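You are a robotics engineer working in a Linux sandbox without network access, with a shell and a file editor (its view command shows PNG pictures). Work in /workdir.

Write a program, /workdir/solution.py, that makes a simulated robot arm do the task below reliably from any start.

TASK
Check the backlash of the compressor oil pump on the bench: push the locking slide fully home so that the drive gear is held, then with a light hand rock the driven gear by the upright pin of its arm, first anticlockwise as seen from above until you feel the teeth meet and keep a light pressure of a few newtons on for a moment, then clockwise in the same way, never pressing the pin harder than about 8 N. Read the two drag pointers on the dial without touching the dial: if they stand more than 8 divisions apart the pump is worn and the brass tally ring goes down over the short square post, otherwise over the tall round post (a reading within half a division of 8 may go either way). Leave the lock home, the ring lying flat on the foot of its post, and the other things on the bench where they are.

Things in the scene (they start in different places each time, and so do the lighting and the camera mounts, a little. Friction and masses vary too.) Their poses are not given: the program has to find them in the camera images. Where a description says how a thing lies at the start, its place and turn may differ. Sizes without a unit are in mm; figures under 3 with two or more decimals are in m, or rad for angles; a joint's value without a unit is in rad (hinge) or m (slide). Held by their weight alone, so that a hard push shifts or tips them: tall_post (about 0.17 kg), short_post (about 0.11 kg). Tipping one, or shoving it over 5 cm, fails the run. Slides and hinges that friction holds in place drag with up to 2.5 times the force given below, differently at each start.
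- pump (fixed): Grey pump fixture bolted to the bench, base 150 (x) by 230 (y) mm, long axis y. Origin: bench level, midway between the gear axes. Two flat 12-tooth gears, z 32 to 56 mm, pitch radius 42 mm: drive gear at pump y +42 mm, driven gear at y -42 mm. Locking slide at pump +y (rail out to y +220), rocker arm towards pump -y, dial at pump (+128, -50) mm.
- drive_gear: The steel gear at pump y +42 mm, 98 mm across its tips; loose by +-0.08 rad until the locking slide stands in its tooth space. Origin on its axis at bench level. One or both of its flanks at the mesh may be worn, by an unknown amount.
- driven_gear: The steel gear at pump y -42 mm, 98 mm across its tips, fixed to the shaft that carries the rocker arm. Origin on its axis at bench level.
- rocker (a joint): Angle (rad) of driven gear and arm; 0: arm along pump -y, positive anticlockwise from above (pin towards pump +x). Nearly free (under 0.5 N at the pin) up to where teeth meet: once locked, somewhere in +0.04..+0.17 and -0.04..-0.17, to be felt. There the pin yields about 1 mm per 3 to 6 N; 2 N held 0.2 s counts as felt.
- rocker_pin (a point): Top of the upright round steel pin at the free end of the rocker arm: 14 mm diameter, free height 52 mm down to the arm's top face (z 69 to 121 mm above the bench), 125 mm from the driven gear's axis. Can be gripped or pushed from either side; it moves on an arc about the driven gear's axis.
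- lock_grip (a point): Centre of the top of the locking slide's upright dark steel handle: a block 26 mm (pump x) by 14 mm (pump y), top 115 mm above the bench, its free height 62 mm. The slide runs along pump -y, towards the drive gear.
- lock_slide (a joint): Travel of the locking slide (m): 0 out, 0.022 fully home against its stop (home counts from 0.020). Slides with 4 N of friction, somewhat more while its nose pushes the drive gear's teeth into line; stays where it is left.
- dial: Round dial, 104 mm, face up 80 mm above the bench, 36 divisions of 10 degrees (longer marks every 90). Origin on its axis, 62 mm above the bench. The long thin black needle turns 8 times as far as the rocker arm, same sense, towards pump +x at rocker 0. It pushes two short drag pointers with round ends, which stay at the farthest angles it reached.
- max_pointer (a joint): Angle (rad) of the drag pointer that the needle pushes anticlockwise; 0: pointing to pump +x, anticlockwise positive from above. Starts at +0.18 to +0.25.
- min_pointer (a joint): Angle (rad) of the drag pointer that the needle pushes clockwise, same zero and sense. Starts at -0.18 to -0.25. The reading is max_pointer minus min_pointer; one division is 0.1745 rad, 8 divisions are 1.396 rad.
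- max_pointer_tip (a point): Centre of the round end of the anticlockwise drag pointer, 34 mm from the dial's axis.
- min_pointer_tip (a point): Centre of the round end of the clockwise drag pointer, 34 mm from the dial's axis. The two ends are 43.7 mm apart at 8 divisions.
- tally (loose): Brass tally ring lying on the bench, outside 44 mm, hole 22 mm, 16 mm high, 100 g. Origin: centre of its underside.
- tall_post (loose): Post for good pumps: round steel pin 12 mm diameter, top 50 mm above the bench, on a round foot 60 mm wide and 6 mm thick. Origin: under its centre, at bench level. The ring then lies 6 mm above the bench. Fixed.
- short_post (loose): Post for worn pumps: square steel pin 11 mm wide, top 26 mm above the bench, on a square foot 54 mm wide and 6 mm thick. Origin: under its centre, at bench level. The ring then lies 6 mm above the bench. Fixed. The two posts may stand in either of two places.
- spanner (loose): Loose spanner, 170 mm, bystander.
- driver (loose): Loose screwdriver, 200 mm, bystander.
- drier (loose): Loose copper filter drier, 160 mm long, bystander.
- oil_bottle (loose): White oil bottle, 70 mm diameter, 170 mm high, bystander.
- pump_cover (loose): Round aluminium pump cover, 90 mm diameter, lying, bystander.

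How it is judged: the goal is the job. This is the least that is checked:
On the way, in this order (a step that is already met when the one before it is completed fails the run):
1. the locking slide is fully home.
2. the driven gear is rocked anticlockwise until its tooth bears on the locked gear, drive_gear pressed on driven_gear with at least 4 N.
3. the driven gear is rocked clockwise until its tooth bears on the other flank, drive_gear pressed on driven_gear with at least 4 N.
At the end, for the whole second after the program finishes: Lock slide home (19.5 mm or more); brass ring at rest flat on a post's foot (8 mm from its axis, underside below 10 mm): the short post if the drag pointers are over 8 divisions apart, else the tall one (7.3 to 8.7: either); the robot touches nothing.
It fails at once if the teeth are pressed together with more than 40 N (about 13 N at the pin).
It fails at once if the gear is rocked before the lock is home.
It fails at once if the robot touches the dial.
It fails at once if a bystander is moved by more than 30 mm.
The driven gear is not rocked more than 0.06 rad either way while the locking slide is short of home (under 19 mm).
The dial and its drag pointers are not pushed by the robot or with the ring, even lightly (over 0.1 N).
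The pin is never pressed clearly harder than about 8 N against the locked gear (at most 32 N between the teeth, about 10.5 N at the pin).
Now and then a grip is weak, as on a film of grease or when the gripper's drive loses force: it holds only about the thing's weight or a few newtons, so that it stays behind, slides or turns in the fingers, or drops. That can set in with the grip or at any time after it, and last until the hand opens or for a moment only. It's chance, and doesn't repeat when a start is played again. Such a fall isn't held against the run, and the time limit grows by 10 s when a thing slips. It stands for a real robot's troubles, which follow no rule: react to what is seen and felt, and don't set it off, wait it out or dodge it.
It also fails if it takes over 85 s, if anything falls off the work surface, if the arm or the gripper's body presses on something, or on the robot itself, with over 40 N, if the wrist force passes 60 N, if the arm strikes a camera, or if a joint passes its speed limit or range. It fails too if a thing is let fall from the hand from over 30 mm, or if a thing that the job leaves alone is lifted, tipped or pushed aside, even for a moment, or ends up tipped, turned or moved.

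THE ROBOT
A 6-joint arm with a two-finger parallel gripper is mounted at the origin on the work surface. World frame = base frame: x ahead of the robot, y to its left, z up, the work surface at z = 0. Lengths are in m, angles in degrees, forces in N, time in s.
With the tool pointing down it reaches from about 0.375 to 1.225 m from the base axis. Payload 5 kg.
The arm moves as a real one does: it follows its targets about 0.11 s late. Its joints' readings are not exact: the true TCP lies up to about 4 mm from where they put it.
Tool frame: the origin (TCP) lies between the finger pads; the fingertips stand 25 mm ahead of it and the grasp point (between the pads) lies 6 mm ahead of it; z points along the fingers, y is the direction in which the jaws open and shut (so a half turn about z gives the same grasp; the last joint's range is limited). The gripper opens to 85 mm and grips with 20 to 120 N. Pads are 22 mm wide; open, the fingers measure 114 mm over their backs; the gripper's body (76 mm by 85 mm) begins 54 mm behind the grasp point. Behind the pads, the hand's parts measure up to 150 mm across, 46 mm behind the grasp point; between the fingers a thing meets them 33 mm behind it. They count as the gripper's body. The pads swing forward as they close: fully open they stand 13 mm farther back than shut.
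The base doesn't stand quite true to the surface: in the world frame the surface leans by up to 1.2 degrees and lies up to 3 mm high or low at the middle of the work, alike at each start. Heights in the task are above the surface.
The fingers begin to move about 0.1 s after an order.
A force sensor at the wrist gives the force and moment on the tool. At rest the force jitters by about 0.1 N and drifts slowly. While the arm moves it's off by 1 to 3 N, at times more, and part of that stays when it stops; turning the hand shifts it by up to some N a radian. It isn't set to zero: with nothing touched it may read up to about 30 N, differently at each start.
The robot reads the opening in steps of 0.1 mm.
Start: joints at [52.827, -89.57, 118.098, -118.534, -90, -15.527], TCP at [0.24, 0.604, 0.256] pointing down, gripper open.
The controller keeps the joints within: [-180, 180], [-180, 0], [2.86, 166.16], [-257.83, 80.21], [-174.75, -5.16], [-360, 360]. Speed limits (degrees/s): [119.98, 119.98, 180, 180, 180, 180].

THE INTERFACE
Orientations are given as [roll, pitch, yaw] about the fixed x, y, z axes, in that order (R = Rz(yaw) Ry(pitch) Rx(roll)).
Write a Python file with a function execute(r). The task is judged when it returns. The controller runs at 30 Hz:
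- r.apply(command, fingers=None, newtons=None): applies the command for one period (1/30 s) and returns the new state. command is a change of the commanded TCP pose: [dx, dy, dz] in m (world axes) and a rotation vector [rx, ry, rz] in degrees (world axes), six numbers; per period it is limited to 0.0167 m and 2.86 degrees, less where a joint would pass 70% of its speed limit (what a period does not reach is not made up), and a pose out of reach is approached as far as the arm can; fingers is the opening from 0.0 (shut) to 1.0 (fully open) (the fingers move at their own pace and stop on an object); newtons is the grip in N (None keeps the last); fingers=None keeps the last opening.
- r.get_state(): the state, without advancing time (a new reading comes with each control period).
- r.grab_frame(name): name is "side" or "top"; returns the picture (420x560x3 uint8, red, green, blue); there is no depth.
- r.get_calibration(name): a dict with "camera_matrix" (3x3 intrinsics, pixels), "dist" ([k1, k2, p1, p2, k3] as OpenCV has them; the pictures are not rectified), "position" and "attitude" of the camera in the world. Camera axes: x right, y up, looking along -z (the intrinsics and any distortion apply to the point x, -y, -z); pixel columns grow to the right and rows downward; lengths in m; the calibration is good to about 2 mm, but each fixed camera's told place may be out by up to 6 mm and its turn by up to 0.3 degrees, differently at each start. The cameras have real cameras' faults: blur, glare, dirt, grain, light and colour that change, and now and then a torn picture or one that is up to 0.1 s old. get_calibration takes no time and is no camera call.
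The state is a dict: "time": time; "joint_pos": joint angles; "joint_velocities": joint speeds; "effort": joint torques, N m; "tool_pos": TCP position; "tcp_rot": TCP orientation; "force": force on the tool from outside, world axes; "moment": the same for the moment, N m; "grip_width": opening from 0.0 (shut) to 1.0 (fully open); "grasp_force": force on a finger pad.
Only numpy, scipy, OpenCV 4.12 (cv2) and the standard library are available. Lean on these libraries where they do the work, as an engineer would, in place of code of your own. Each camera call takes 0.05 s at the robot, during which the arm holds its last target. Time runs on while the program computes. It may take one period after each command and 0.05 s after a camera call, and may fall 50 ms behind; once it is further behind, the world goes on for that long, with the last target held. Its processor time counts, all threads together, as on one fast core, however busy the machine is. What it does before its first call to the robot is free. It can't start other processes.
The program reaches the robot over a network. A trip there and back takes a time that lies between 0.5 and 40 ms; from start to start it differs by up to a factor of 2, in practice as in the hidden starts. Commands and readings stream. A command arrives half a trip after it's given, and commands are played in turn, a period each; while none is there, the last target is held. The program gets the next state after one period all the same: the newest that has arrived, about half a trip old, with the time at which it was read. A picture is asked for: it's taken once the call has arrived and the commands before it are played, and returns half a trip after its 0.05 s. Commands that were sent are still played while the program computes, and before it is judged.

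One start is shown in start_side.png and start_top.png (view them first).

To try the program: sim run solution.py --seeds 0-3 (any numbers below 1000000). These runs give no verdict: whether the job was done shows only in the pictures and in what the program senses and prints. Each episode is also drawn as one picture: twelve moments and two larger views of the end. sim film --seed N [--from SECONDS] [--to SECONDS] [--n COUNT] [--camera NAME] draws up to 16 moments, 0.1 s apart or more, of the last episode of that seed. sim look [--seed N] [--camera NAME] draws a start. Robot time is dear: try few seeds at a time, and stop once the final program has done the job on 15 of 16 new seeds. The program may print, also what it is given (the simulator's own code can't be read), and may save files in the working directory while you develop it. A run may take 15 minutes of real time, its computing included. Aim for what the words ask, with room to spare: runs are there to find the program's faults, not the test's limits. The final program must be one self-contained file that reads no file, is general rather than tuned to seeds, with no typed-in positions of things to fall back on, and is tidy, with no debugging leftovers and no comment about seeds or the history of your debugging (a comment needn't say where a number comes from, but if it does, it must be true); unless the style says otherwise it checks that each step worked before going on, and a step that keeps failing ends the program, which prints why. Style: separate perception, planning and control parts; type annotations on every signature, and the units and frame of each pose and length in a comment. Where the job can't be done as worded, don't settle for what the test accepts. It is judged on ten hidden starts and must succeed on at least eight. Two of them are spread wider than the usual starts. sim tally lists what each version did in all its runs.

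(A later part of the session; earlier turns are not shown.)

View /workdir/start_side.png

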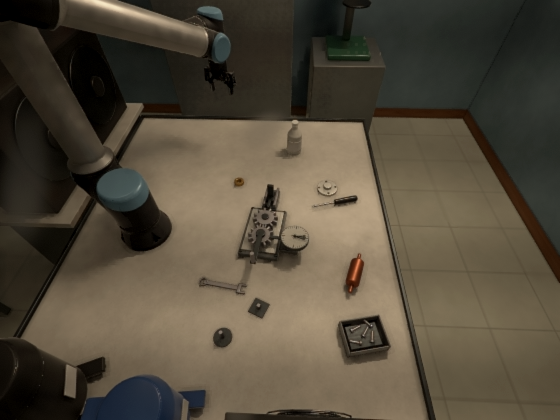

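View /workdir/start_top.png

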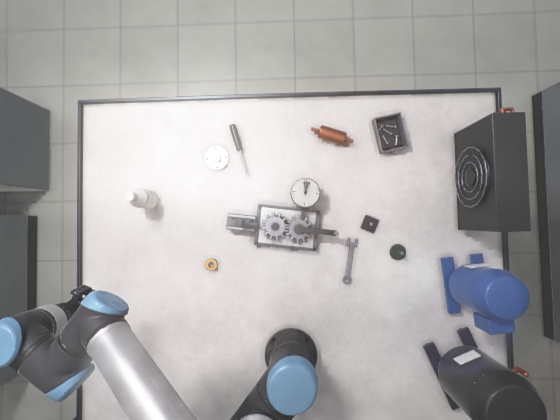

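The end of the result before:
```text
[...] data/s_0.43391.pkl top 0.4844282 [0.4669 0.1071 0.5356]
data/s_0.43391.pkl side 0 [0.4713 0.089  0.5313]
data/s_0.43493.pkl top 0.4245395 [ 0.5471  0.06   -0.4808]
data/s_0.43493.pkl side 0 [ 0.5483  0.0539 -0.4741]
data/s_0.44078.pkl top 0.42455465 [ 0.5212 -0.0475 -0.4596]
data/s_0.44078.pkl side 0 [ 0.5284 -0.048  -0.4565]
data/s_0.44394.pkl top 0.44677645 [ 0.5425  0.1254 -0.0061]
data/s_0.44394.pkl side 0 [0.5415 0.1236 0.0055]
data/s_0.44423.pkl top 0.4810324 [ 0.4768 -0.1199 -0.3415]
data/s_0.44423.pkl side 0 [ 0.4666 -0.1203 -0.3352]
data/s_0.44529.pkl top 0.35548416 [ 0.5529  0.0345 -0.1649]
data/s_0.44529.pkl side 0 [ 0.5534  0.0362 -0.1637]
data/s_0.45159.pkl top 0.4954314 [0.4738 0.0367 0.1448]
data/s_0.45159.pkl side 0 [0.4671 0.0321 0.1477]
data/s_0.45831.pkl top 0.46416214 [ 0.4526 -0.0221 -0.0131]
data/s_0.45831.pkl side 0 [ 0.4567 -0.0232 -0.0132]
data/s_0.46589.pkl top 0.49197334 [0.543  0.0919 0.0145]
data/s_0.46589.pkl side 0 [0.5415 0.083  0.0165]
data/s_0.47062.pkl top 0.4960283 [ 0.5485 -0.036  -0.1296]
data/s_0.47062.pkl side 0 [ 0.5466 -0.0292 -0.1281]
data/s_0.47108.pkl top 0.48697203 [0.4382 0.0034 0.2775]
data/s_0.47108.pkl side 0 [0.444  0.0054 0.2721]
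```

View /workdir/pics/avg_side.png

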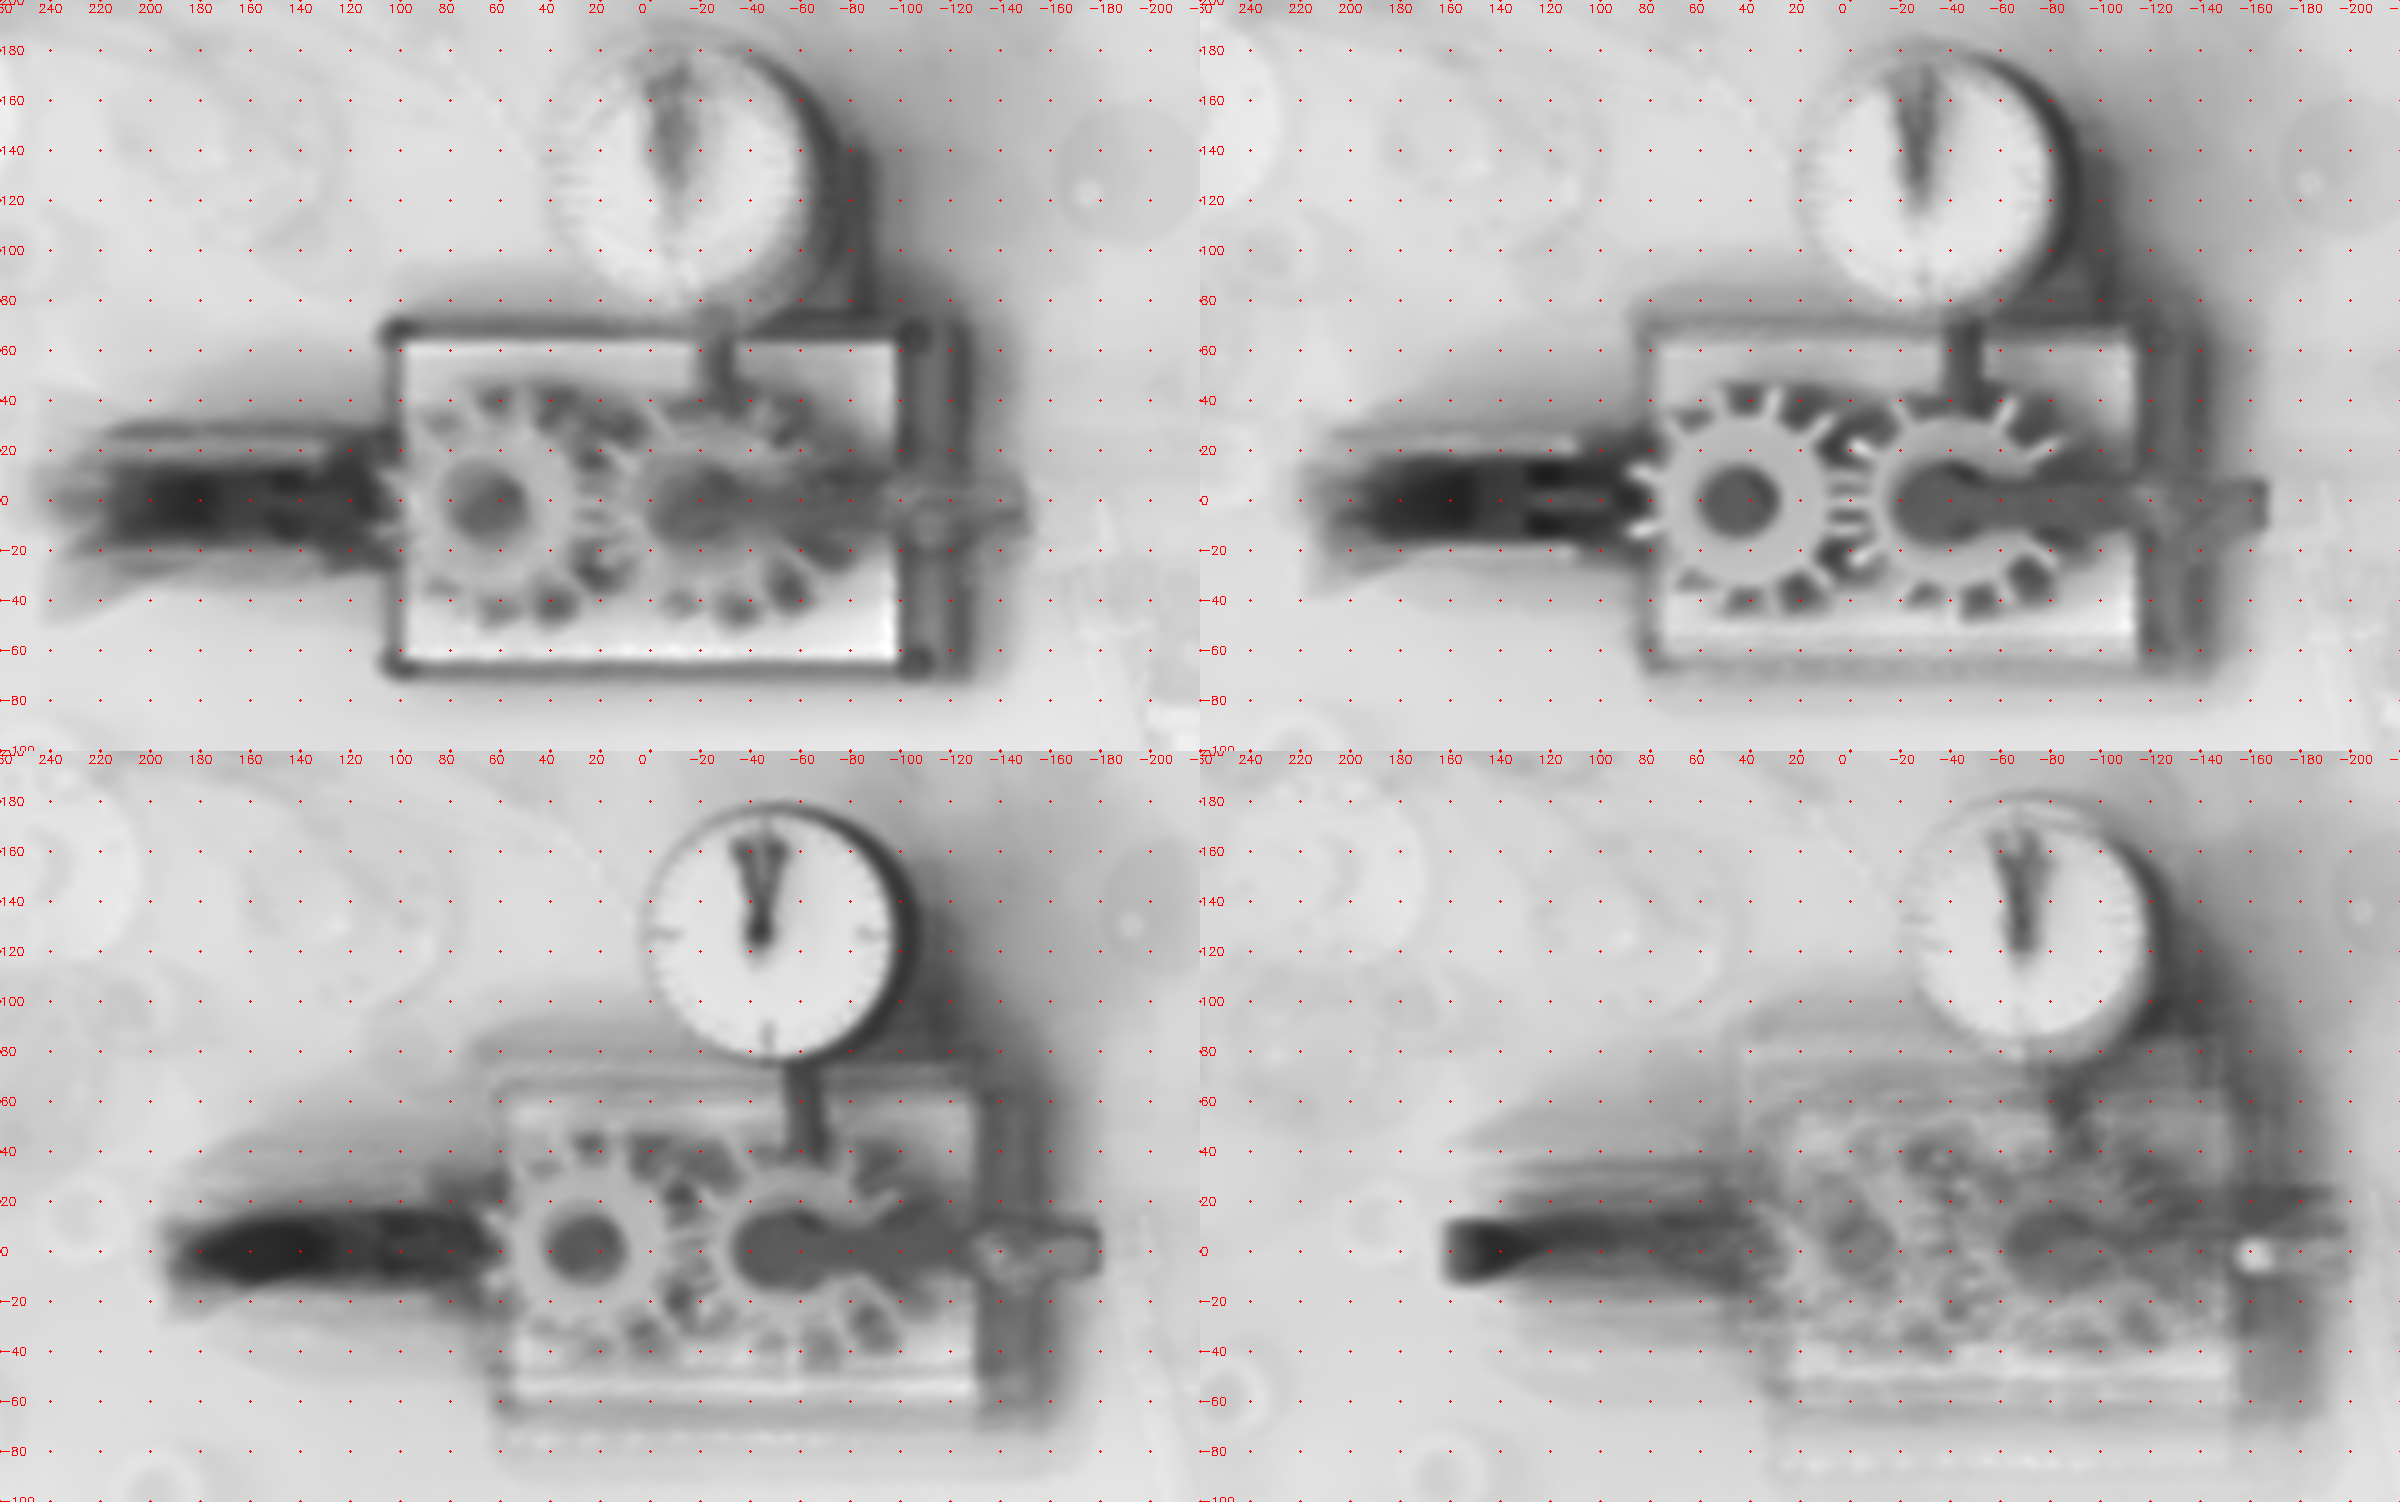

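```bash
cd /workdir; cat > v2.py <<'E'
import pickle,glob,numpy as np,cv2,os
fs=sorted(glob.glob('data/s_*.pkl'))
rows=[];B={}
for n in('top','side'):
    r1=[];r2=[]
    for f in fs:
        im=np.mean(pickle.load(open(f,'rb'))[n],0).astype('f4')
        bg=cv2.medianBlur(im.astype('u1'),41)+1.;q=im/bg
        y=(q[...,0]+q[...,1])/2-q[...,2]
        m=cv2.blur(y,(9,9));k=np.zeros_like(m)
        if n=='top':k[150:300,120:260]=1
        else:k[140:205,200:330]=1
        i,j=np.unravel_index((m*k).argmax(),m.shape)
        z=lambda a:cv2.resize(np.clip(a[i-12:i+12,j-12:j+12],0,255).astype('u1'),None,fx=7,fy=7,interpolation=cv2.INTER_CUBIC)
        r1.append(z(q*170)[...,::-1]);r2.append(cv2.cvtColor(z(y*350+30),8))
        c=im[125:255,80:210] if n=='top' else im[85:215,235:365]
        B.setdefault(n,[]).append(cv2.resize(np.clip(c/np.percentile(c,80,axis=(0,1))*190,0,255).astype('u1'),(336,336),interpolation=cv2.INTER_CUBIC)[...,::-1])
    rows+=[np.hstack(r1),np.hstack(r2)]
for n in B: rows+=[np.hstack(B[n][:6]),np.hstack(B[n][6:])]
cv2.imwrite('pics/z.png',np.vstack(rows))
E
python3 v2.py
```

View /workdir/pics/z.png

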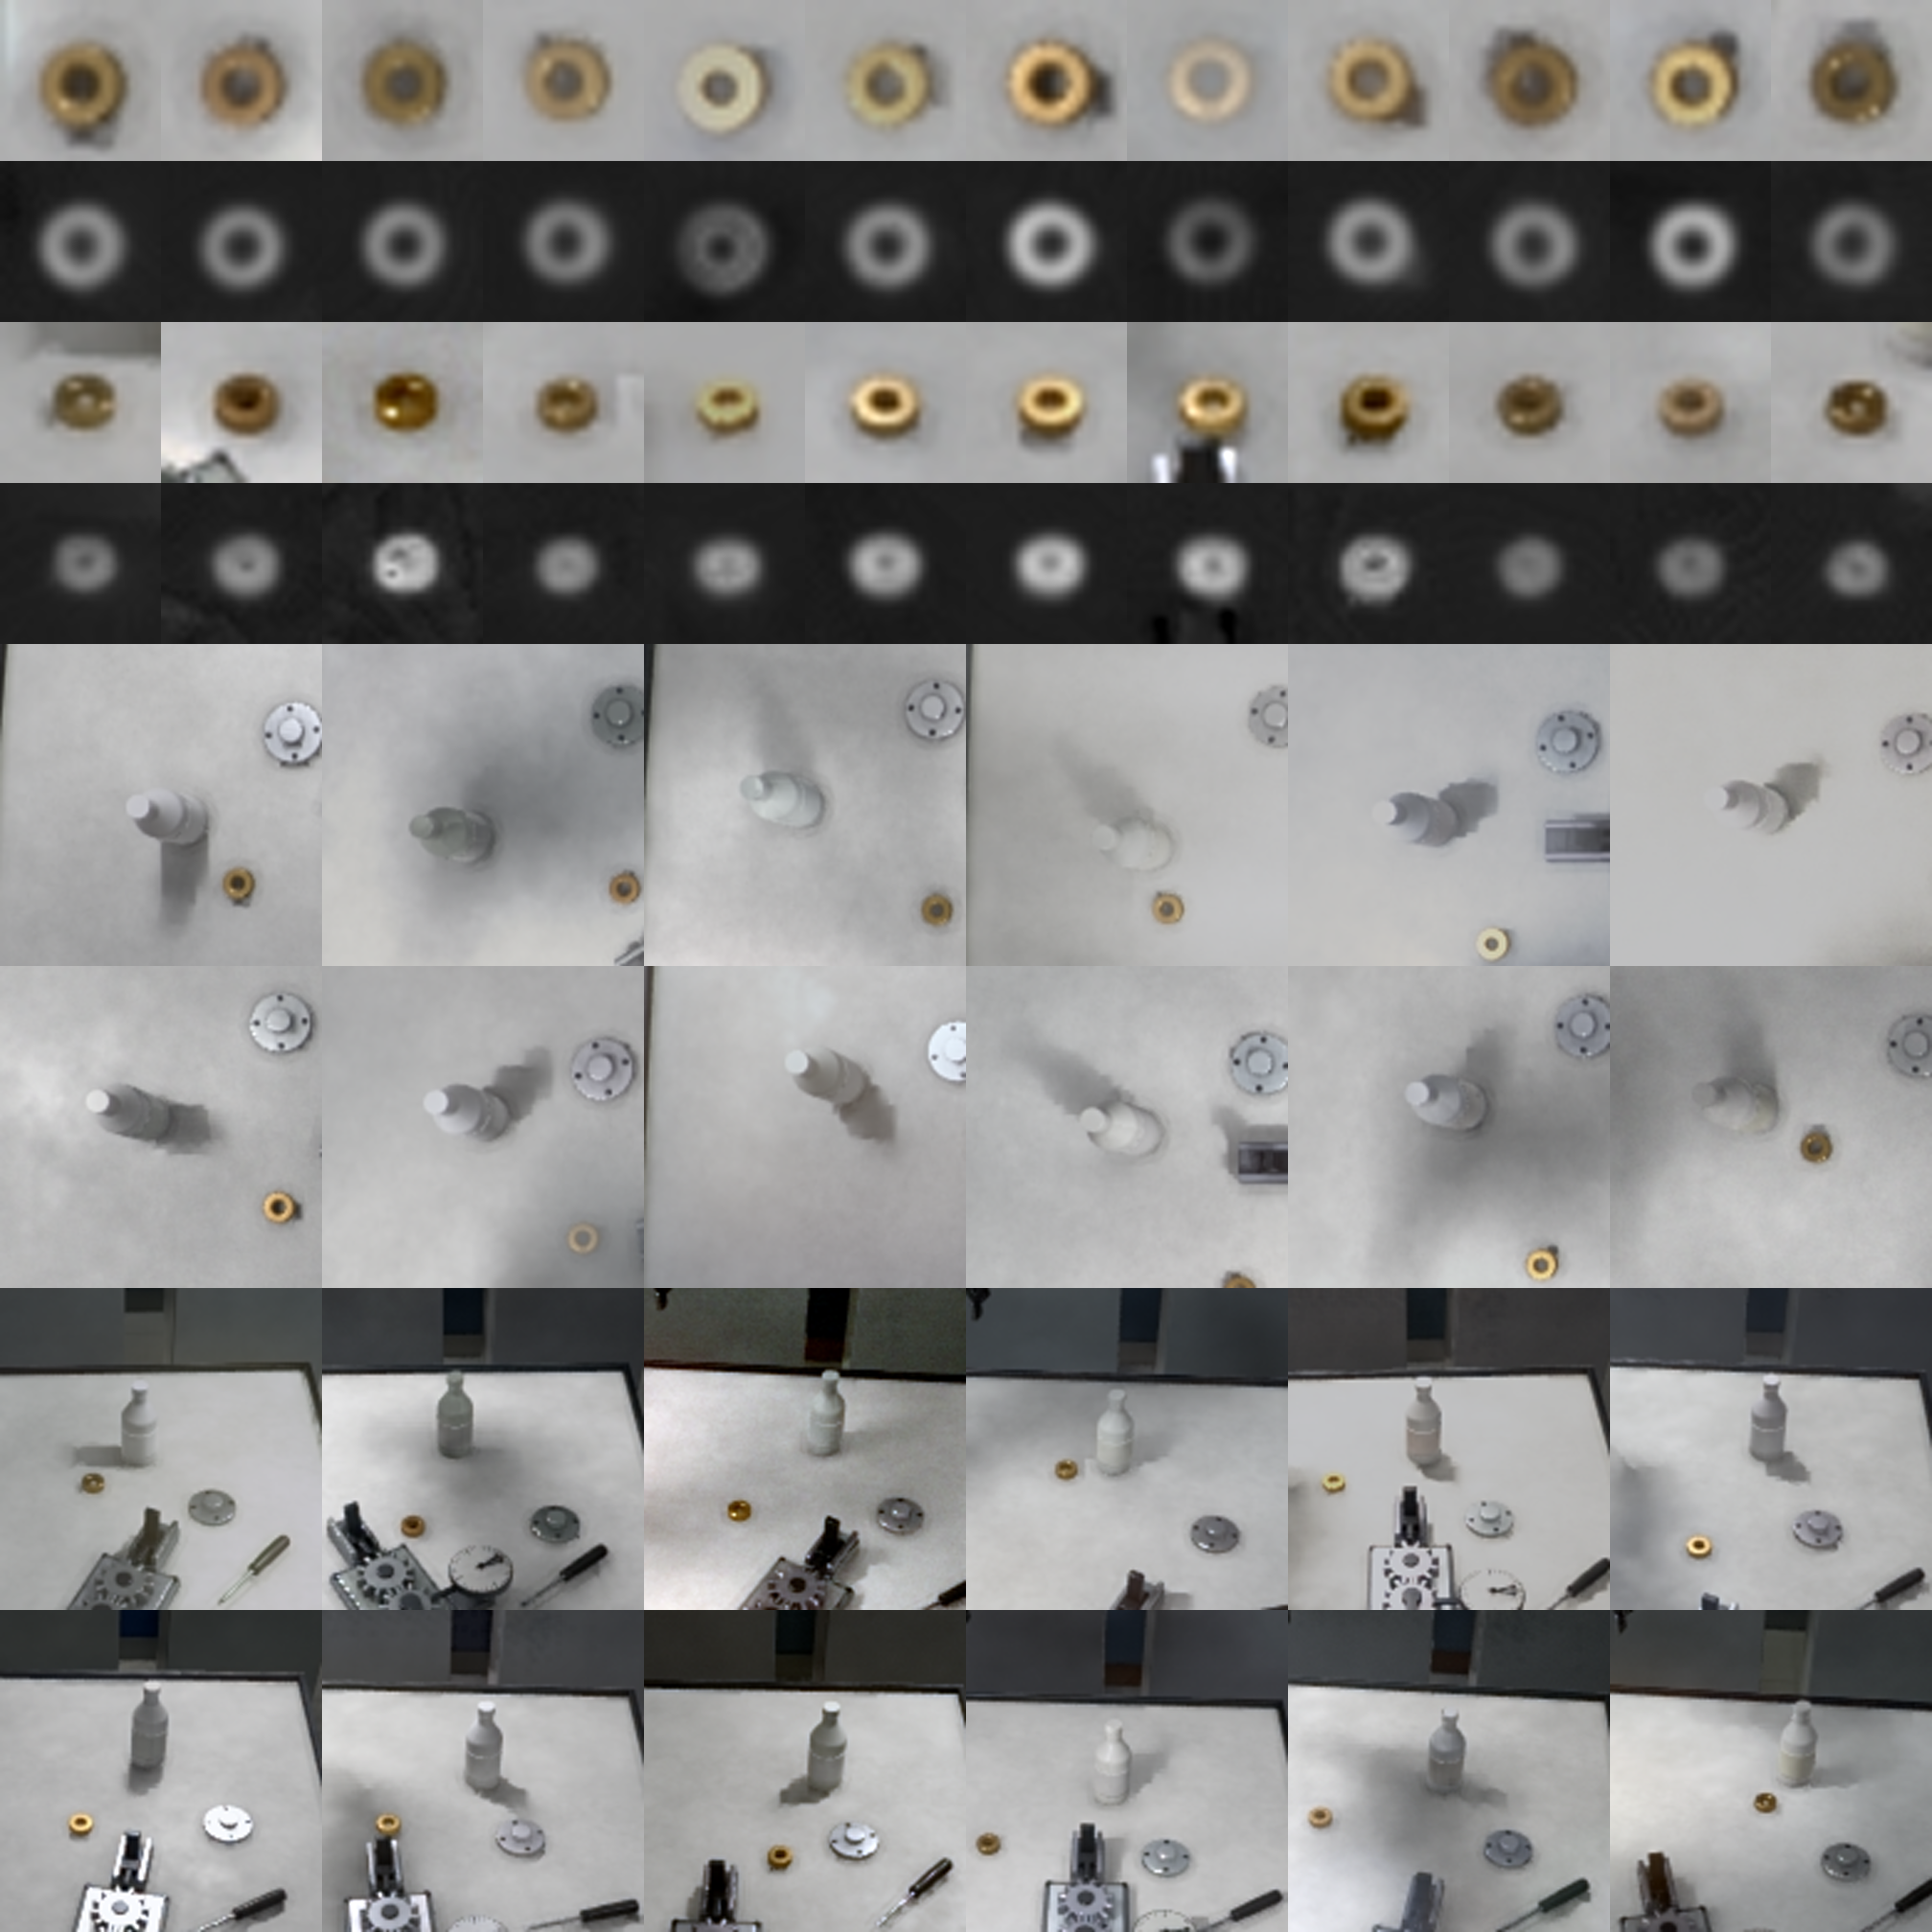

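```bash
cd /workdir; mkdir -p parts; cat > parts/a_head.py <<'E'
"""Backlash check of a gear pump: lock it, rock it both ways, read the dial, tally the result.

Units are m, rad, N and s unless a comment says otherwise. Frames:
  world  the robot's base frame, as the arm's own readings have it;
  bench  the world frame, raised and leant so that the work surface is z = 0;
  body   the frame of the pump or of a post, placed on the bench by (x, y, yaw).
The hand always points down. Its "yaw" is the world direction of tool x; the jaws open across it.
"""
from __future__ import annotations

from typing import Any, Callable, NamedTuple, Sequence

import cv2
import numpy as np
from scipy import ndimage, optimize, sparse
from scipy.sparse.csgraph import dijkstra
from scipy.spatial.transform import Rotation

Array = np.ndarray
X, Y, Z = np.eye(3)

# Pump, in m in the pump frame.
DRIVEN_AXIS = np.array([0.0, -0.042, 0.0])
ARM_LENGTH, PIN_RADIUS, PIN_TOP = 0.125, 0.007, 0.121
HANDLE_OUT_Y, HANDLE_TOP = 0.1525, 0.115
HANDLE_HALF_X, HANDLE_HALF_Y, LOCK_TRAVEL = 0.013, 0.007, 0.022
DIAL_FACE = np.array([0.128, -0.050, 0.080])
DIAL_RADIUS, POINTER_LENGTH = 0.052, 0.034
DIAL_GEARING = 8.0                  # needle angle per rocker angle
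DIVISION = np.radians(10.0)
WORN_DIVISIONS = 8.0

# Ring and posts, in m; heights are above the bench.
RING_RADIUS, RING_HOLE_RADIUS, RING_HEIGHT = 0.022, 0.011, 0.016
FOOT_TOP = 0.006
POST_TOP = {"tall": 0.050, "short": 0.026}

# Hand, in m in the tool frame.
FULL_OPENING, PAD_HALF_WIDTH = 0.085, 0.011

# The part of the bench that is searched and planned over, in m in the bench frame.
CELL = 0.004
GRID_X, GRID_Y = np.arange(0.10, 0.96, CELL), np.arange(-0.68, 0.68, CELL)
GRID = np.stack(np.meshgrid(GRID_X, GRID_Y, [0.0], indexing="ij"), -1)[:, :, 0]


class StepFailed(Exception):
    """A step of the job could not be done; the message says why."""


def heading(angle: float | Array) -> Array:
    """Horizontal unit vector(s) at `angle` from +x."""
    return np.stack([np.cos(angle), np.sin(angle), np.zeros_like(angle)], -1)


def turn(yaw: float) -> Array:
    """Rotation matrix about z."""
    c, s = np.cos(yaw), np.sin(yaw)
    return np.array([[c, -s, 0.0], [s, c, 0.0], [0.0, 0.0, 1.0]])


def unit(vectors: Array) -> Array:
    return vectors / (np.linalg.norm(vectors, axis=-1, keepdims=True) + 1e-12)


E
cat > parts/b_perc.py <<'E'
# ======================================================================================
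# Perception
# ======================================================================================

class Camera(NamedTuple):
    matrix: Array       # intrinsics, pixels
    dist: Array         # k1, k2, p1, p2, k3
    position: Array     # m, world
    axes: Array         # columns: right, down and forward, world

    def project(self, points: Array) -> Array:
        """World points (m) to pixels. Unlike cv2.projectPoints it spends no time on Jacobians."""
        local = (points - self.position) @ self.axes
        x, y = local[..., 0] / local[..., 2], local[..., 1] / local[..., 2]
        k1, k2, p1, p2, k3 = self.dist
        r2 = x * x + y * y
        gain = 1 + r2 * (k1 + r2 * (k2 + r2 * k3)) + 2 * (p1 * y + p2 * x)
        return np.stack([self.matrix[0, 0] * (x * gain + p2 * r2) + self.matrix[0, 2],
                         self.matrix[1, 1] * (y * gain + p1 * r2) + self.matrix[1, 2]], -1)

    def corrected(self, error: Array) -> Camera:
        """`error`: shift (m, world), rotation vector (rad, world), relative focal length."""
        matrix = self.matrix * [1 + error[6], 1 + error[6], 1.0]
        axes = cv2.Rodrigues(error[3:6])[0] @ self.axes
        return Camera(matrix, self.dist, self.position + error[:3], axes)


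class Picture(NamedTuple):
    grey: Array         # brightness, as a share of the surrounding bench's
    yellow: Array       # brassiness, on the same scale


class Outline(NamedTuple):
    points: Array       # points on edges, m, body frame
    normals: Array      # unit vectors across the edges, from dark to bright, body frame


class EdgeSighting(NamedTuple):
    camera: str
    points: Array       # m, body frame
    pixels: Array       # where the edges through these points were found
    normals: Array      # unit vectors across the edges, in the picture

    def misfit(self, predicted: Array) -> Array:
        """Distances (pixels) of the predicted pixels from the edges."""
        return np.sum((predicted - self.pixels) * self.normals, -1)


class Touch(NamedTuple):
    felt: Array         # where the hand felt a point of the pump or bench, m, world
    model: Array        # that point, m, pump frame
    axis: Array         # the one direction that was measured, pump frame
    sigma: float        # uncertainty, m


def read_camera(r: Any, name: str) -> Camera:
    told = r.get_calibration(name)
    axes = Rotation.from_euler("xyz", told["attitude"], degrees=True).as_matrix() * [1, -1, -1]
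    return Camera(np.array(told["camera_matrix"]), np.array(told["dist"]),
                  np.array(told["position"]), axes)


def take_pictures(r: Any, frames: int = 5) -> dict[str, Picture]:
    """One picture per camera; a trimmed mean of frames removes grain and torn frames."""
    pictures = {}
    for name in ("top", "side"):
        stack = np.array([r.grab_frame(name) for _ in range(frames)])
        rgb = (stack.sum(0, dtype=np.float32) - stack.min(0) - stack.max(0)) / (frames - 2)
        bench = cv2.medianBlur(rgb[::4, ::4].astype(np.uint8), 25).astype(np.float32)
        bench = cv2.resize(cv2.blur(bench, (7, 7)), rgb.shape[1::-1])
        red, green, blue = cv2.split((rgb + 3) / (bench + 3))
        yellow = green - blue + 0.5 * np.minimum(red - green, green - blue)
        pictures[name] = Picture((rgb.sum(2) + 9) / (bench.sum(2) + 9), yellow)
    return pictures


def sample(image: Array, pixels: Array) -> Array:
    """Image values at a 2-D array of pixel positions."""
    return cv2.remap(image, pixels.astype(np.float32), None, cv2.INTER_CUBIC,
                     borderMode=cv2.BORDER_REPLICATE)


def circle(centre: Sequence[float], radius: float, count: int, outward: float = 1.0) -> Outline:
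    """Level circle (m, body frame); `outward` is +1 if brighter outside, -1 if inside."""
    spokes = heading(np.arange(count) * 2 * np.pi / count)
    return Outline(np.array(centre) + radius * spokes, outward * spokes)


def edge_pair(axis: int, half: float, along: Array, z: float, outward: float = 1.0) -> Outline:
    """Two straight edges at +-`half` on the x (0) or y (1) axis (m, body frame)."""
    across = np.repeat([1.0, -1.0], len(along))[:, None] * (X, Y)[axis]
    points = half * across + np.tile(along, 2)[:, None] * (Y, X)[axis] + z * Z
    return Outline(points, outward * across)


def joined(*outlines: Outline) -> Outline:
    return Outline(*(np.vstack(part) for part in zip(*outlines)))


OUTLINES = {
    "pump": joined(
        edge_pair(0, 0.064, np.linspace(-0.09, 0.09, 16), 0.027, -1),            # bright plate
        edge_pair(1, 0.099, np.array([-54, -46, -38, 38, 46, 54]) / 1e3, 0.027, -1),
        circle((0.0, 0.042, 0.058), 0.015, 12),                                  # drive gear's hub
        circle(DIAL_FACE, 0.0495, 24, -1)),
    "tall": circle((0.0, 0.0, 0.003), 0.030, 32),
    "short": joined(*(edge_pair(axis, 0.027, np.linspace(-0.021, 0.021, 8), 0.003)
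                      for axis in (0, 1))),
}
# The arm and the rail tell the pump from other things, but are not exact enough to measure by.
PUMP_LOOK = joined(OUTLINES["pump"],
                   edge_pair(0, 0.010, np.linspace(-0.155, -0.065, 8), 0.058),
                   edge_pair(0, 0.018, np.linspace(0.125, 0.195, 6), 0.027))
RING_LOOK = joined(circle((0.0, 0.0, 0.012), RING_RADIUS, 20, -1),
                   circle((0.0, 0.0, 0.012), RING_HOLE_RADIUS - 0.002, 8))


class Scene:
    """Joint least-squares estimate of camera errors, bench plane and body poses.

    Edges tie the bodies to the cameras, and touches tie the pump to the arm. So each touch also
    corrects the places of the things that were only seen.
    """

    SLOTS = {"top": slice(0, 7), "side": slice(7, 14), "bench": slice(14, 17),
             "pump": slice(17, 20), "tall": slice(20, 23), "short": slice(23, 26)}
    # Per camera: shift (m), turn (rad), focal length; bench: height (m), lean (rad); body poses.
    PRIOR_SIGMA = np.array(([0.004] * 3 + [0.003] * 3 + [0.002]) * 2
                           + [0.003, 0.012, 0.012] + [100.0] * 9)
    BENCH_PIVOT = GRID.mean((0, 1))     # m, world
    EDGE_SIGMA = 0.4                    # pixels

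    def __init__(self, cameras: dict[str, Camera]) -> None:
        self.told_cameras = cameras
        self.values = np.zeros(len(self.PRIOR_SIGMA))
        self.sightings: list[tuple[str, EdgeSighting]] = []
        self.touches: list[Touch] = []

    def camera(self, name: str) -> Camera:
        return self.told_cameras[name].corrected(self.values[self.SLOTS[name]])

    def pose(self, body: str) -> Array:
        """x, y (m) and yaw (rad) of a body, bench frame."""
        return np.zeros(3) if body == "bench" else self.values[self.SLOTS[body]]

    def frame(self, body: str) -> tuple[Array, Array]:
        """Axes and origin (m) of the bench's or a body's frame, world."""
        height, lean_x, lean_y = self.values[self.SLOTS["bench"]]
        lean = cv2.Rodrigues(np.array([lean_x, lean_y, 0.0]))[0]
        x, y, yaw = self.pose(body)
        origin = self.BENCH_PIVOT + height * Z + lean @ ([x, y, 0.0] - self.BENCH_PIVOT)
        return lean @ turn(yaw), origin

    def to_world(self, body: str, points: Array | Sequence[float]) -> Array:
        axes, origin = self.frame(body)
        return np.asarray(points) @ axes.T + origin

    def from_world(self, body: str, points: Array) -> Array:
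        axes, origin = self.frame(body)
        return (points - origin) @ axes

    def add_touches(self, *touches: Touch) -> None:
        self.touches += touches
        self.solve()

    def solve(self) -> None:
        self.values = optimize.least_squares(self._misfit, self.values.copy(), x_scale="jac",
                                             ftol=1e-4, max_nfev=12).x

    def _misfit(self, values: Array) -> Array:
        self.values = values
        cameras = {name: self.camera(name) for name in self.told_cameras}
        edges = [seen.misfit(cameras[seen.camera].project(self.to_world(body, seen.points)))
                 for body, seen in self.sightings]
        axes, origin = self.frame("pump")
        touches = [((t.felt - origin) @ axes - t.model) @ t.axis / t.sigma for t in self.touches]
        robust_edges = np.arcsinh(np.concatenate(edges) / self.EDGE_SIGMA)
        return np.concatenate([robust_edges, touches, values / self.PRIOR_SIGMA])


class OutlineSearch:
    """Finds outlines on the bench by the directions of the edges in one image."""

    def __init__(self, scene: Scene, camera: str, image: Array) -> None:
        self.scene, self.name, self.image = scene, camera, image
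        self.camera = scene.camera(camera)
        self.layers: dict[float, Array] = {}

    def _pixels(self, points: Array) -> Array:
        return self.camera.project(self.scene.to_world("bench", points))

    def rectified(self, z: float) -> Array:
        """The image laid on GRID, at height z (m) above the bench."""
        return sample(self.image, self._pixels(GRID + z * Z))

    def _directions(self, z: float) -> Array:
        """Gradient of the rectified image, of length near 1 at any clear edge."""
        if z not in self.layers:
            slope = np.array(np.gradient(cv2.GaussianBlur(self.rectified(z), None, 0.8)))
            self.layers[z] = slope / (np.hypot(*slope) + 0.015)
        return self.layers[z]

    def best(self, outline: Outline, yaws: Sequence[float], allowed: Array) -> tuple[float, Array]:
        """Best match (up to 1) and its pose (m, rad, bench frame) among the allowed GRID cells."""
        layers = [self._directions(z) for z in outline.points[:, 2]]
        cells = np.argwhere(allowed)
        first, last = cells.min(0), cells.max(0)
        best = (-1.0, np.zeros(3))
        for yaw in yaws:
            shifts = np.rint(outline.points @ turn(yaw).T / CELL).astype(int)[:, :2]
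            normals = (outline.normals @ turn(yaw).T / len(layers)).tolist()
            i0, j0 = np.maximum(first, -shifts.min(0))
            i1, j1 = np.minimum(last + 1, allowed.shape - shifts.max(0))
            if i1 <= i0 or j1 <= j0:
                continue
            score = np.where(allowed[i0:i1, j0:j1], np.float32(0), np.float32(-2))
            for layer, (di, dj), (nx, ny, _) in zip(layers, shifts, normals):
                window = layer[:, i0 + di:i1 + di, j0 + dj:j1 + dj]
                score += nx * window[0] + ny * window[1]
            _, peak, _, (j, i) = cv2.minMaxLoc(score)
            if peak > best[0]:
                best = (peak, np.array([GRID_X[i0 + i], GRID_Y[j0 + j], yaw]))
        return best

    def measure(self, outline: Outline, pose: Array) -> EdgeSighting:
        """The outline's edges to a fraction of a pixel, from a rough pose (m, rad, bench)."""
        def pixels(points: Array, at: Array) -> Array:
            return self._pixels(points @ turn(at[2]).T + at * [1, 1, 0])

        for reach in (2.0, 1.5, 1.2):
            centres = pixels(outline.points, pose)
            along = pixels(outline.points + 1e-3 * np.cross(Z, outline.normals), pose) - centres
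            across = unit(along[:, ::-1] * [-1, 1])
            steps = np.linspace(-reach, reach, 41)
            lines = centres[:, None] + steps[:, None] * across[:, None]
            rise = (sample(self.image, lines + 0.7 * across[:, None])
                    - sample(self.image, lines - 0.7 * across[:, None]))
            peak = ndimage.gaussian_filter1d(rise, 2.0, axis=1, mode="nearest").argmax(1)
            found = (peak > 0) & (peak < len(steps) - 1) & (rise.max(1) > 0.02)
            seen = EdgeSighting(self.name, outline.points[found],
                                lines[found, peak[found]], across[found])
            if found.sum() < 6:
                break
            pose = optimize.least_squares(
                lambda at: np.append(seen.misfit(pixels(seen.points, at)), at[2] - pose[2]),
                pose, loss="soft_l1", f_scale=0.3, x_scale=[1, 1, 20], ftol=1e-3).x
        return seen


def cells_near(place: Array, radius: float) -> Array:
    """Mask of the GRID cells within `radius` of a place (m, bench frame)."""
    return np.hypot(GRID_X[:, None] - place[0], GRID_Y - place[1]) <= radius


def survey(cameras: dict[str, Camera], pictures: dict[str, Picture]) -> Scene:
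    """Finds the pump and both posts from above, and measures them with both cameras."""
    scene = Scene(cameras)
    top, side = (OutlineSearch(scene, name, pictures[name].grey) for name in ("top", "side"))

    def enter(body: str, look: Outline, match: float, pose: Array) -> None:
        if match < 0.35:
            raise StepFailed(f"'{body}' was not found in the pictures (match {match:.2f})")
        scene.values[Scene.SLOTS[body]] = pose
        scene.sightings.append((body, top.measure(OUTLINES[body], pose)))
        match, pose = side.best(look, pose[2] + np.linspace(-0.04, 0.04, 5), cells_near(pose, 0.03))
        if match > 0.25:
            scene.sightings.append((body, side.measure(OUTLINES[body], pose)))

    free = ~cells_near(np.zeros(2), 0.3)
    enter("pump", PUMP_LOOK, *top.best(PUMP_LOOK, np.radians(np.arange(-180, 180, 4)), free))

    free &= pump_heights(scene) == 0
    candidates: dict[str, list[tuple[float, Array]]] = {"tall": [], "short": []}
    for post, yaws in (("tall", [0.0]), ("short", np.radians(np.arange(0, 90, 7.5)))):
        left = free.copy()
        for _ in range(4):
            match, pose = top.best(OUTLINES[post], yaws, left)
            side_match, _ = side.best(OUTLINES[post], [pose[2]], cells_near(pose, 0.03))
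            candidates[post].append(((match + side_match) / 2, pose))
            left &= ~cells_near(pose, 0.04)
    pairs = [(tall, short) for tall in candidates["tall"] for short in candidates["short"]
             if np.linalg.norm(tall[1][:2] - short[1][:2]) > 0.05]
    tall, short = max(pairs, key=lambda pair: pair[0][0] + pair[1][0])
    enter("tall", OUTLINES["tall"], *tall)
    enter("short", OUTLINES["short"], *short)
    scene.solve()
    return scene


def find_ring(scene: Scene, pictures: dict[str, Picture]) -> Array:
    """Centre of the ring's underside (m, world), wherever on the bench it lies."""
    top, side = (OutlineSearch(scene, name, pictures[name].yellow) for name in ("top", "side"))
    match, pose = top.best(RING_LOOK, [0.0], ~cells_near(np.zeros(2), 0.2))
    if match < 0.35:
        raise StepFailed(f"the ring was not found in the pictures (match {match:.2f})")

    def silhouette(search: OutlineSearch) -> Outline:
        """The upper rim on the far side from the camera, and the wall's foot on the near side."""
        rim = circle((0.0, 0.0, RING_HEIGHT), RING_RADIUS, 32, -1)
        rim.points[rim.normals[:, :2] @ (search.camera.position - pose)[:2] < 0, 2] = 0.003
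        return rim

    sightings = [(top.camera, top.measure(silhouette(top), pose), 1.0)]
    match, side_pose = side.best(silhouette(side), [0.0], cells_near(pose, 0.05))
    if match > 0.45:
        sightings.append((side.camera, side.measure(silhouette(side), side_pose), 0.5))

    def misfit(place: Array) -> Array:
        return np.concatenate([[place[2] / 0.02]] + [
            weight * seen.misfit(camera.project(scene.to_world("bench", seen.points + place)))
            for camera, seen, weight in sightings])

    fit = optimize.least_squares(misfit, pose * [1, 1, 0], loss="soft_l1", f_scale=0.4)
    return scene.to_world("bench", fit.x)


def find_bottle(scene: Scene, pictures: dict[str, Picture]) -> Array:
    """The place (m, bench frame) where both cameras best show the oil bottle's silhouette."""
    profile = [(0.035, z) for z in np.linspace(0.01, 0.105, 6)] + [(0.015, 0.155), (0.016, 0.168)]
    places = GRID[::2, ::2]
    feet = scene.to_world("bench", places)
    score = np.zeros(places.shape[:2])
    for name, picture in pictures.items():
        camera = scene.camera(name)
        slope = np.dstack(np.gradient(cv2.GaussianBlur(picture.grey, None, 0.9))[::-1])
        slope /= np.linalg.norm(slope, axis=2, keepdims=True) + 0.006
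        near = unit((camera.position - feet) * [1, 1, 0])
        aside = np.cross(Z, near)
        edges = [(sign * radius * aside + z * Z, Z) for radius, z in profile for sign in (1, -1)]
        for angle in (-0.8, 0.0, 0.8):
            spoke = near @ turn(angle).T
            edges += [(rim, np.cross(Z, spoke)) for rim in (0.035 * spoke, 0.17 * Z - 0.016 * spoke)]
        for offset, tangent in edges:
            pixels = camera.project(feet + offset)
            along = unit(camera.project(feet + offset + 0.001 * tangent) - pixels)
            found = sample(slope, pixels)
            score += np.sum(found ** 2, -1) - 2 * np.sum(found * along, -1) ** 2
    score[(pump_heights(scene) > 0)[::2, ::2] | cells_near(np.zeros(2), 0.3)[::2, ::2]] = -np.inf
    return places[np.unravel_index(score.argmax(), score.shape)]


def pump_heights(scene: Scene) -> Array:
    """Height (m above the bench) of the pump on GRID, wherever its moving parts stand."""
    x, y, _ = np.moveaxis(scene.from_world("pump", scene.to_world("bench", GRID)), -1, 0)
    heights = np.where(np.hypot(x - DIAL_FACE[0], y - DIAL_FACE[1]) < DIAL_RADIUS + 0.002, 0.09, 0)
    for half_x, y0, y1, top in ((0.076, -0.116, 0.116, 0.034),      # base
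                                (0.050, -0.092, 0.092, 0.072),      # gears
                                (0.032, 0.090, 0.221, 0.055),       # rail
                                (0.014, 0.122, 0.161, HANDLE_TOP),
                                (0.020, -0.178, -0.042, 0.070),     # rocker arm
                                (0.014, -0.175, -0.158, PIN_TOP)):
        heights = np.maximum(heights, top * ((abs(x) < half_x) & (y > y0) & (y < y1)))
    return heights


E
cat > t1.py <<'E'
import pickle,glob,time
exec(open('parts/a_head.py').read()+open('parts/b_perc.py').read())
np.set_printoptions(precision=2,suppress=True,linewidth=200)
class R:
    def __init__(s,d): s.d=d;s.i=0
    def get_calibration(s,n): return s.d['cal'][n]
    def grab_frame(s,n): s.i+=1;return s.d[n][s.i%len(s.d[n])]
res={};ims=[]
for f in sorted(glob.glob('data/s_*.pkl')):
    d=pickle.load(open(f,'rb'));r=R(d);t=[time.process_time()]
    p=take_pictures(r);t.append(time.process_time());sc=survey({n:read_camera(r,n) for n in p},p);t.append(time.process_time())
    ring=find_ring(sc,p);t.append(time.process_time());b=find_bottle(sc,p);t.append(time.process_time())
    print(f[7:14],np.diff(t),'bench',sc.values[14:17]*1e3,'ring',sc.from_world('bench',ring)*1e3,b*1e3,[len(s.points) for _,s in sc.sightings],np.abs(sc.values/sc.PRIOR_SIGMA).max().round(1))
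    im=cv2.resize(d['top'][0][...,::-1],None,fx=2,fy=2);c=sc.camera('top')
    for P,col in[(sc.to_world(k,OUTLINES[k].points),cl) for k,cl in(('pump',(0,0,255)),('tall',(0,255,0)),('short',(255,0,255)))]+[(circle(ring,.022,12).points,(255,0,0)),(circle(b,.035,22).points,(255,0,0))]:
        for u in c.project(P): cv2.circle(im,tuple(np.rint(u*2+.5).astype(int)),2,col,-1)
    ims.append(cv2.resize(im[200:640,200:900],None,fx=.7,fy=.7,interpolation=cv2.INTER_AREA))
    for body,s in sc.sightings:
        m=s.misfit(sc.camera(s.camera).project(sc.to_world(body,s.points)))
        dz=s.misfit(sc.camera(s.camera).project(sc.to_world(body,s.points+.001*Z)))-m
        for P,e,z in zip(s.points,m,dz): res.setdefault((body,P[2],abs(P[1])==.099,s.camera),[]).append((e,z))
for k,v in sorted(res.items()):
    v=np.array(v);A=np.c_[v[:,0]*0+1,v[:,1]];x=np.linalg.lstsq(A,-v[:,0])[0];print(k,'toward bright px, dz mm',x,'sd',(A@x+v[:,0]).std().round(2))
ims+=[ims[0]*0]*(-len(ims)%4)
cv2.imwrite('pics/z.png',np.vstack([np.hstack(ims[i:i+4]) for i in range(0,len(ims),4)]))
E
python3 t1.py
```

View /workdir/pics/z.png

```text
0.43084 [0.04 0.56 0.04 0.14] bench [-0.76 -7.3  -7.25] ring [475.07 401.52  -3.1 ] [564. 488.   0.] [76, 73, 32, 32, 32, 32] 0.6
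0.43391 [0.03 0.57 0.04 0.13] bench [-2.18 -7.76 -3.02] ring [488.83 294.05  -2.18] [564. 520.   0.] [78, 67, 32, 32, 32, 32] 0.9
0.43493 [0.03 0.53 0.04 0.14] bench [ -3.1   -2.53 -12.77] ring [451.03 320.     0.75] [604. 528.   0.] [78, 72, 32, 31, 32, 32] 1.1
0.44078 [0.03 0.56 0.04 0.13] bench [-0.82 -0.6  -9.67] ring [454.06 462.73  -5.22] [548. 488.   0.] [80, 78, 32, 32, 32, 32] 0.8
0.44394 [0.03 0.54 0.04 0.14] bench [-1.48 -6.17  5.09] ring [397.14 428.51  -6.51] [572. 488.   0.] [80, 77, 32, 32, 32, 32] 1.3
0.44423 [0.03 0.51 0.04 0.14] bench [-1.58  2.44 -3.33] ring [494.97 234.42  -0.82] [612. 480.   0.] [80, 80, 32, 32, 32, 32] 1.1
0.44529 [0.03 0.53 0.04 0.13] bench [-1.69  1.04 -0.62] ring [486.31 320.07  -2.95] [612. 496.   0.] [78, 77, 32, 32, 32, 32] 0.8
0.45159 [0.03 0.56 0.04 0.13] bench [-1.31 -0.39  2.55] ring [445.05 337.71  -2.23] [620. 488.   0.] [80, 79, 32, 32, 32, 32] 0.6
0.45831 [0.03 0.54 0.04 0.14] bench [ -1.69 -10.66  -7.51] ring [559.2  256.68  -3.4 ] [644. 456.   0.] [79, 78, 32, 32, 32, 32] 0.9
0.46589 [0.03 0.56 0.03 0.13] bench [-2.09 -1.9  -0.23] ring [351.51 307.97  -4.42] [460.  32.   0.] [79, 79, 32, 32, 32, 32] 0.9
0.47062 [0.03 0.57 0.04 0.15] bench [ 0.21 -6.25 -5.26] ring [364.91 353.38  -3.02] [596. 480.   0.] [79, 79, 32, 32, 32, 32] 0.8
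0.47108 [0.03 0.58 0.04 0.14] bench [ -0.61 -11.6   -5.58] ring [574.1  426.44  -0.06] [ 508. -120.    0.] [79, 77, 32, 32, 32, 32] 1.0
('pump', np.float64(0.027), np.False_, 'side') toward bright px, dz mm [-0.12  0.06] sd 0.26
('pump', np.float64(0.027), np.False_, 'top') toward bright px, dz mm [-0.05  3.79] sd 0.16
('pump', np.float64(0.027), np.True_, 'side') toward bright px, dz mm [-0.02  0.53] sd 0.24
('pump', np.float64(0.027), np.True_, 'top') toward bright px, dz mm [-0.1   1.41] sd 0.15
('pump', np.float64(0.058), np.False_, 'side') toward bright px, dz mm [ 0.04 -0.16] sd 0.26
('pump', np.float64(0.058), np.False_, 'top') toward bright px, dz mm [-0.26  0.88] sd 0.26
('pump', np.float64(0.08), np.False_, 'side') toward bright px, dz mm [ 0.25 -1.47] sd 0.24
('pump', np.float64(0.08), np.False_, 'top') toward bright px, dz mm [ 0.26 -4.26] sd 0.23
('short', np.float64(0.003), np.False_, 'side') toward bright px, dz mm [0.08 0.02] sd 0.17
('short', np.float64(0.003), np.False_, 'top') toward bright px, dz mm [-0.01  0.07] sd 0.18
('tall', np.float64(0.003), np.False_, 'side') toward bright px, dz mm [0.05 0.07] sd 0.17
('tall', np.float64(0.003), np.False_, 'top') toward bright px, dz mm [0.02 0.11] sd 0.15
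```

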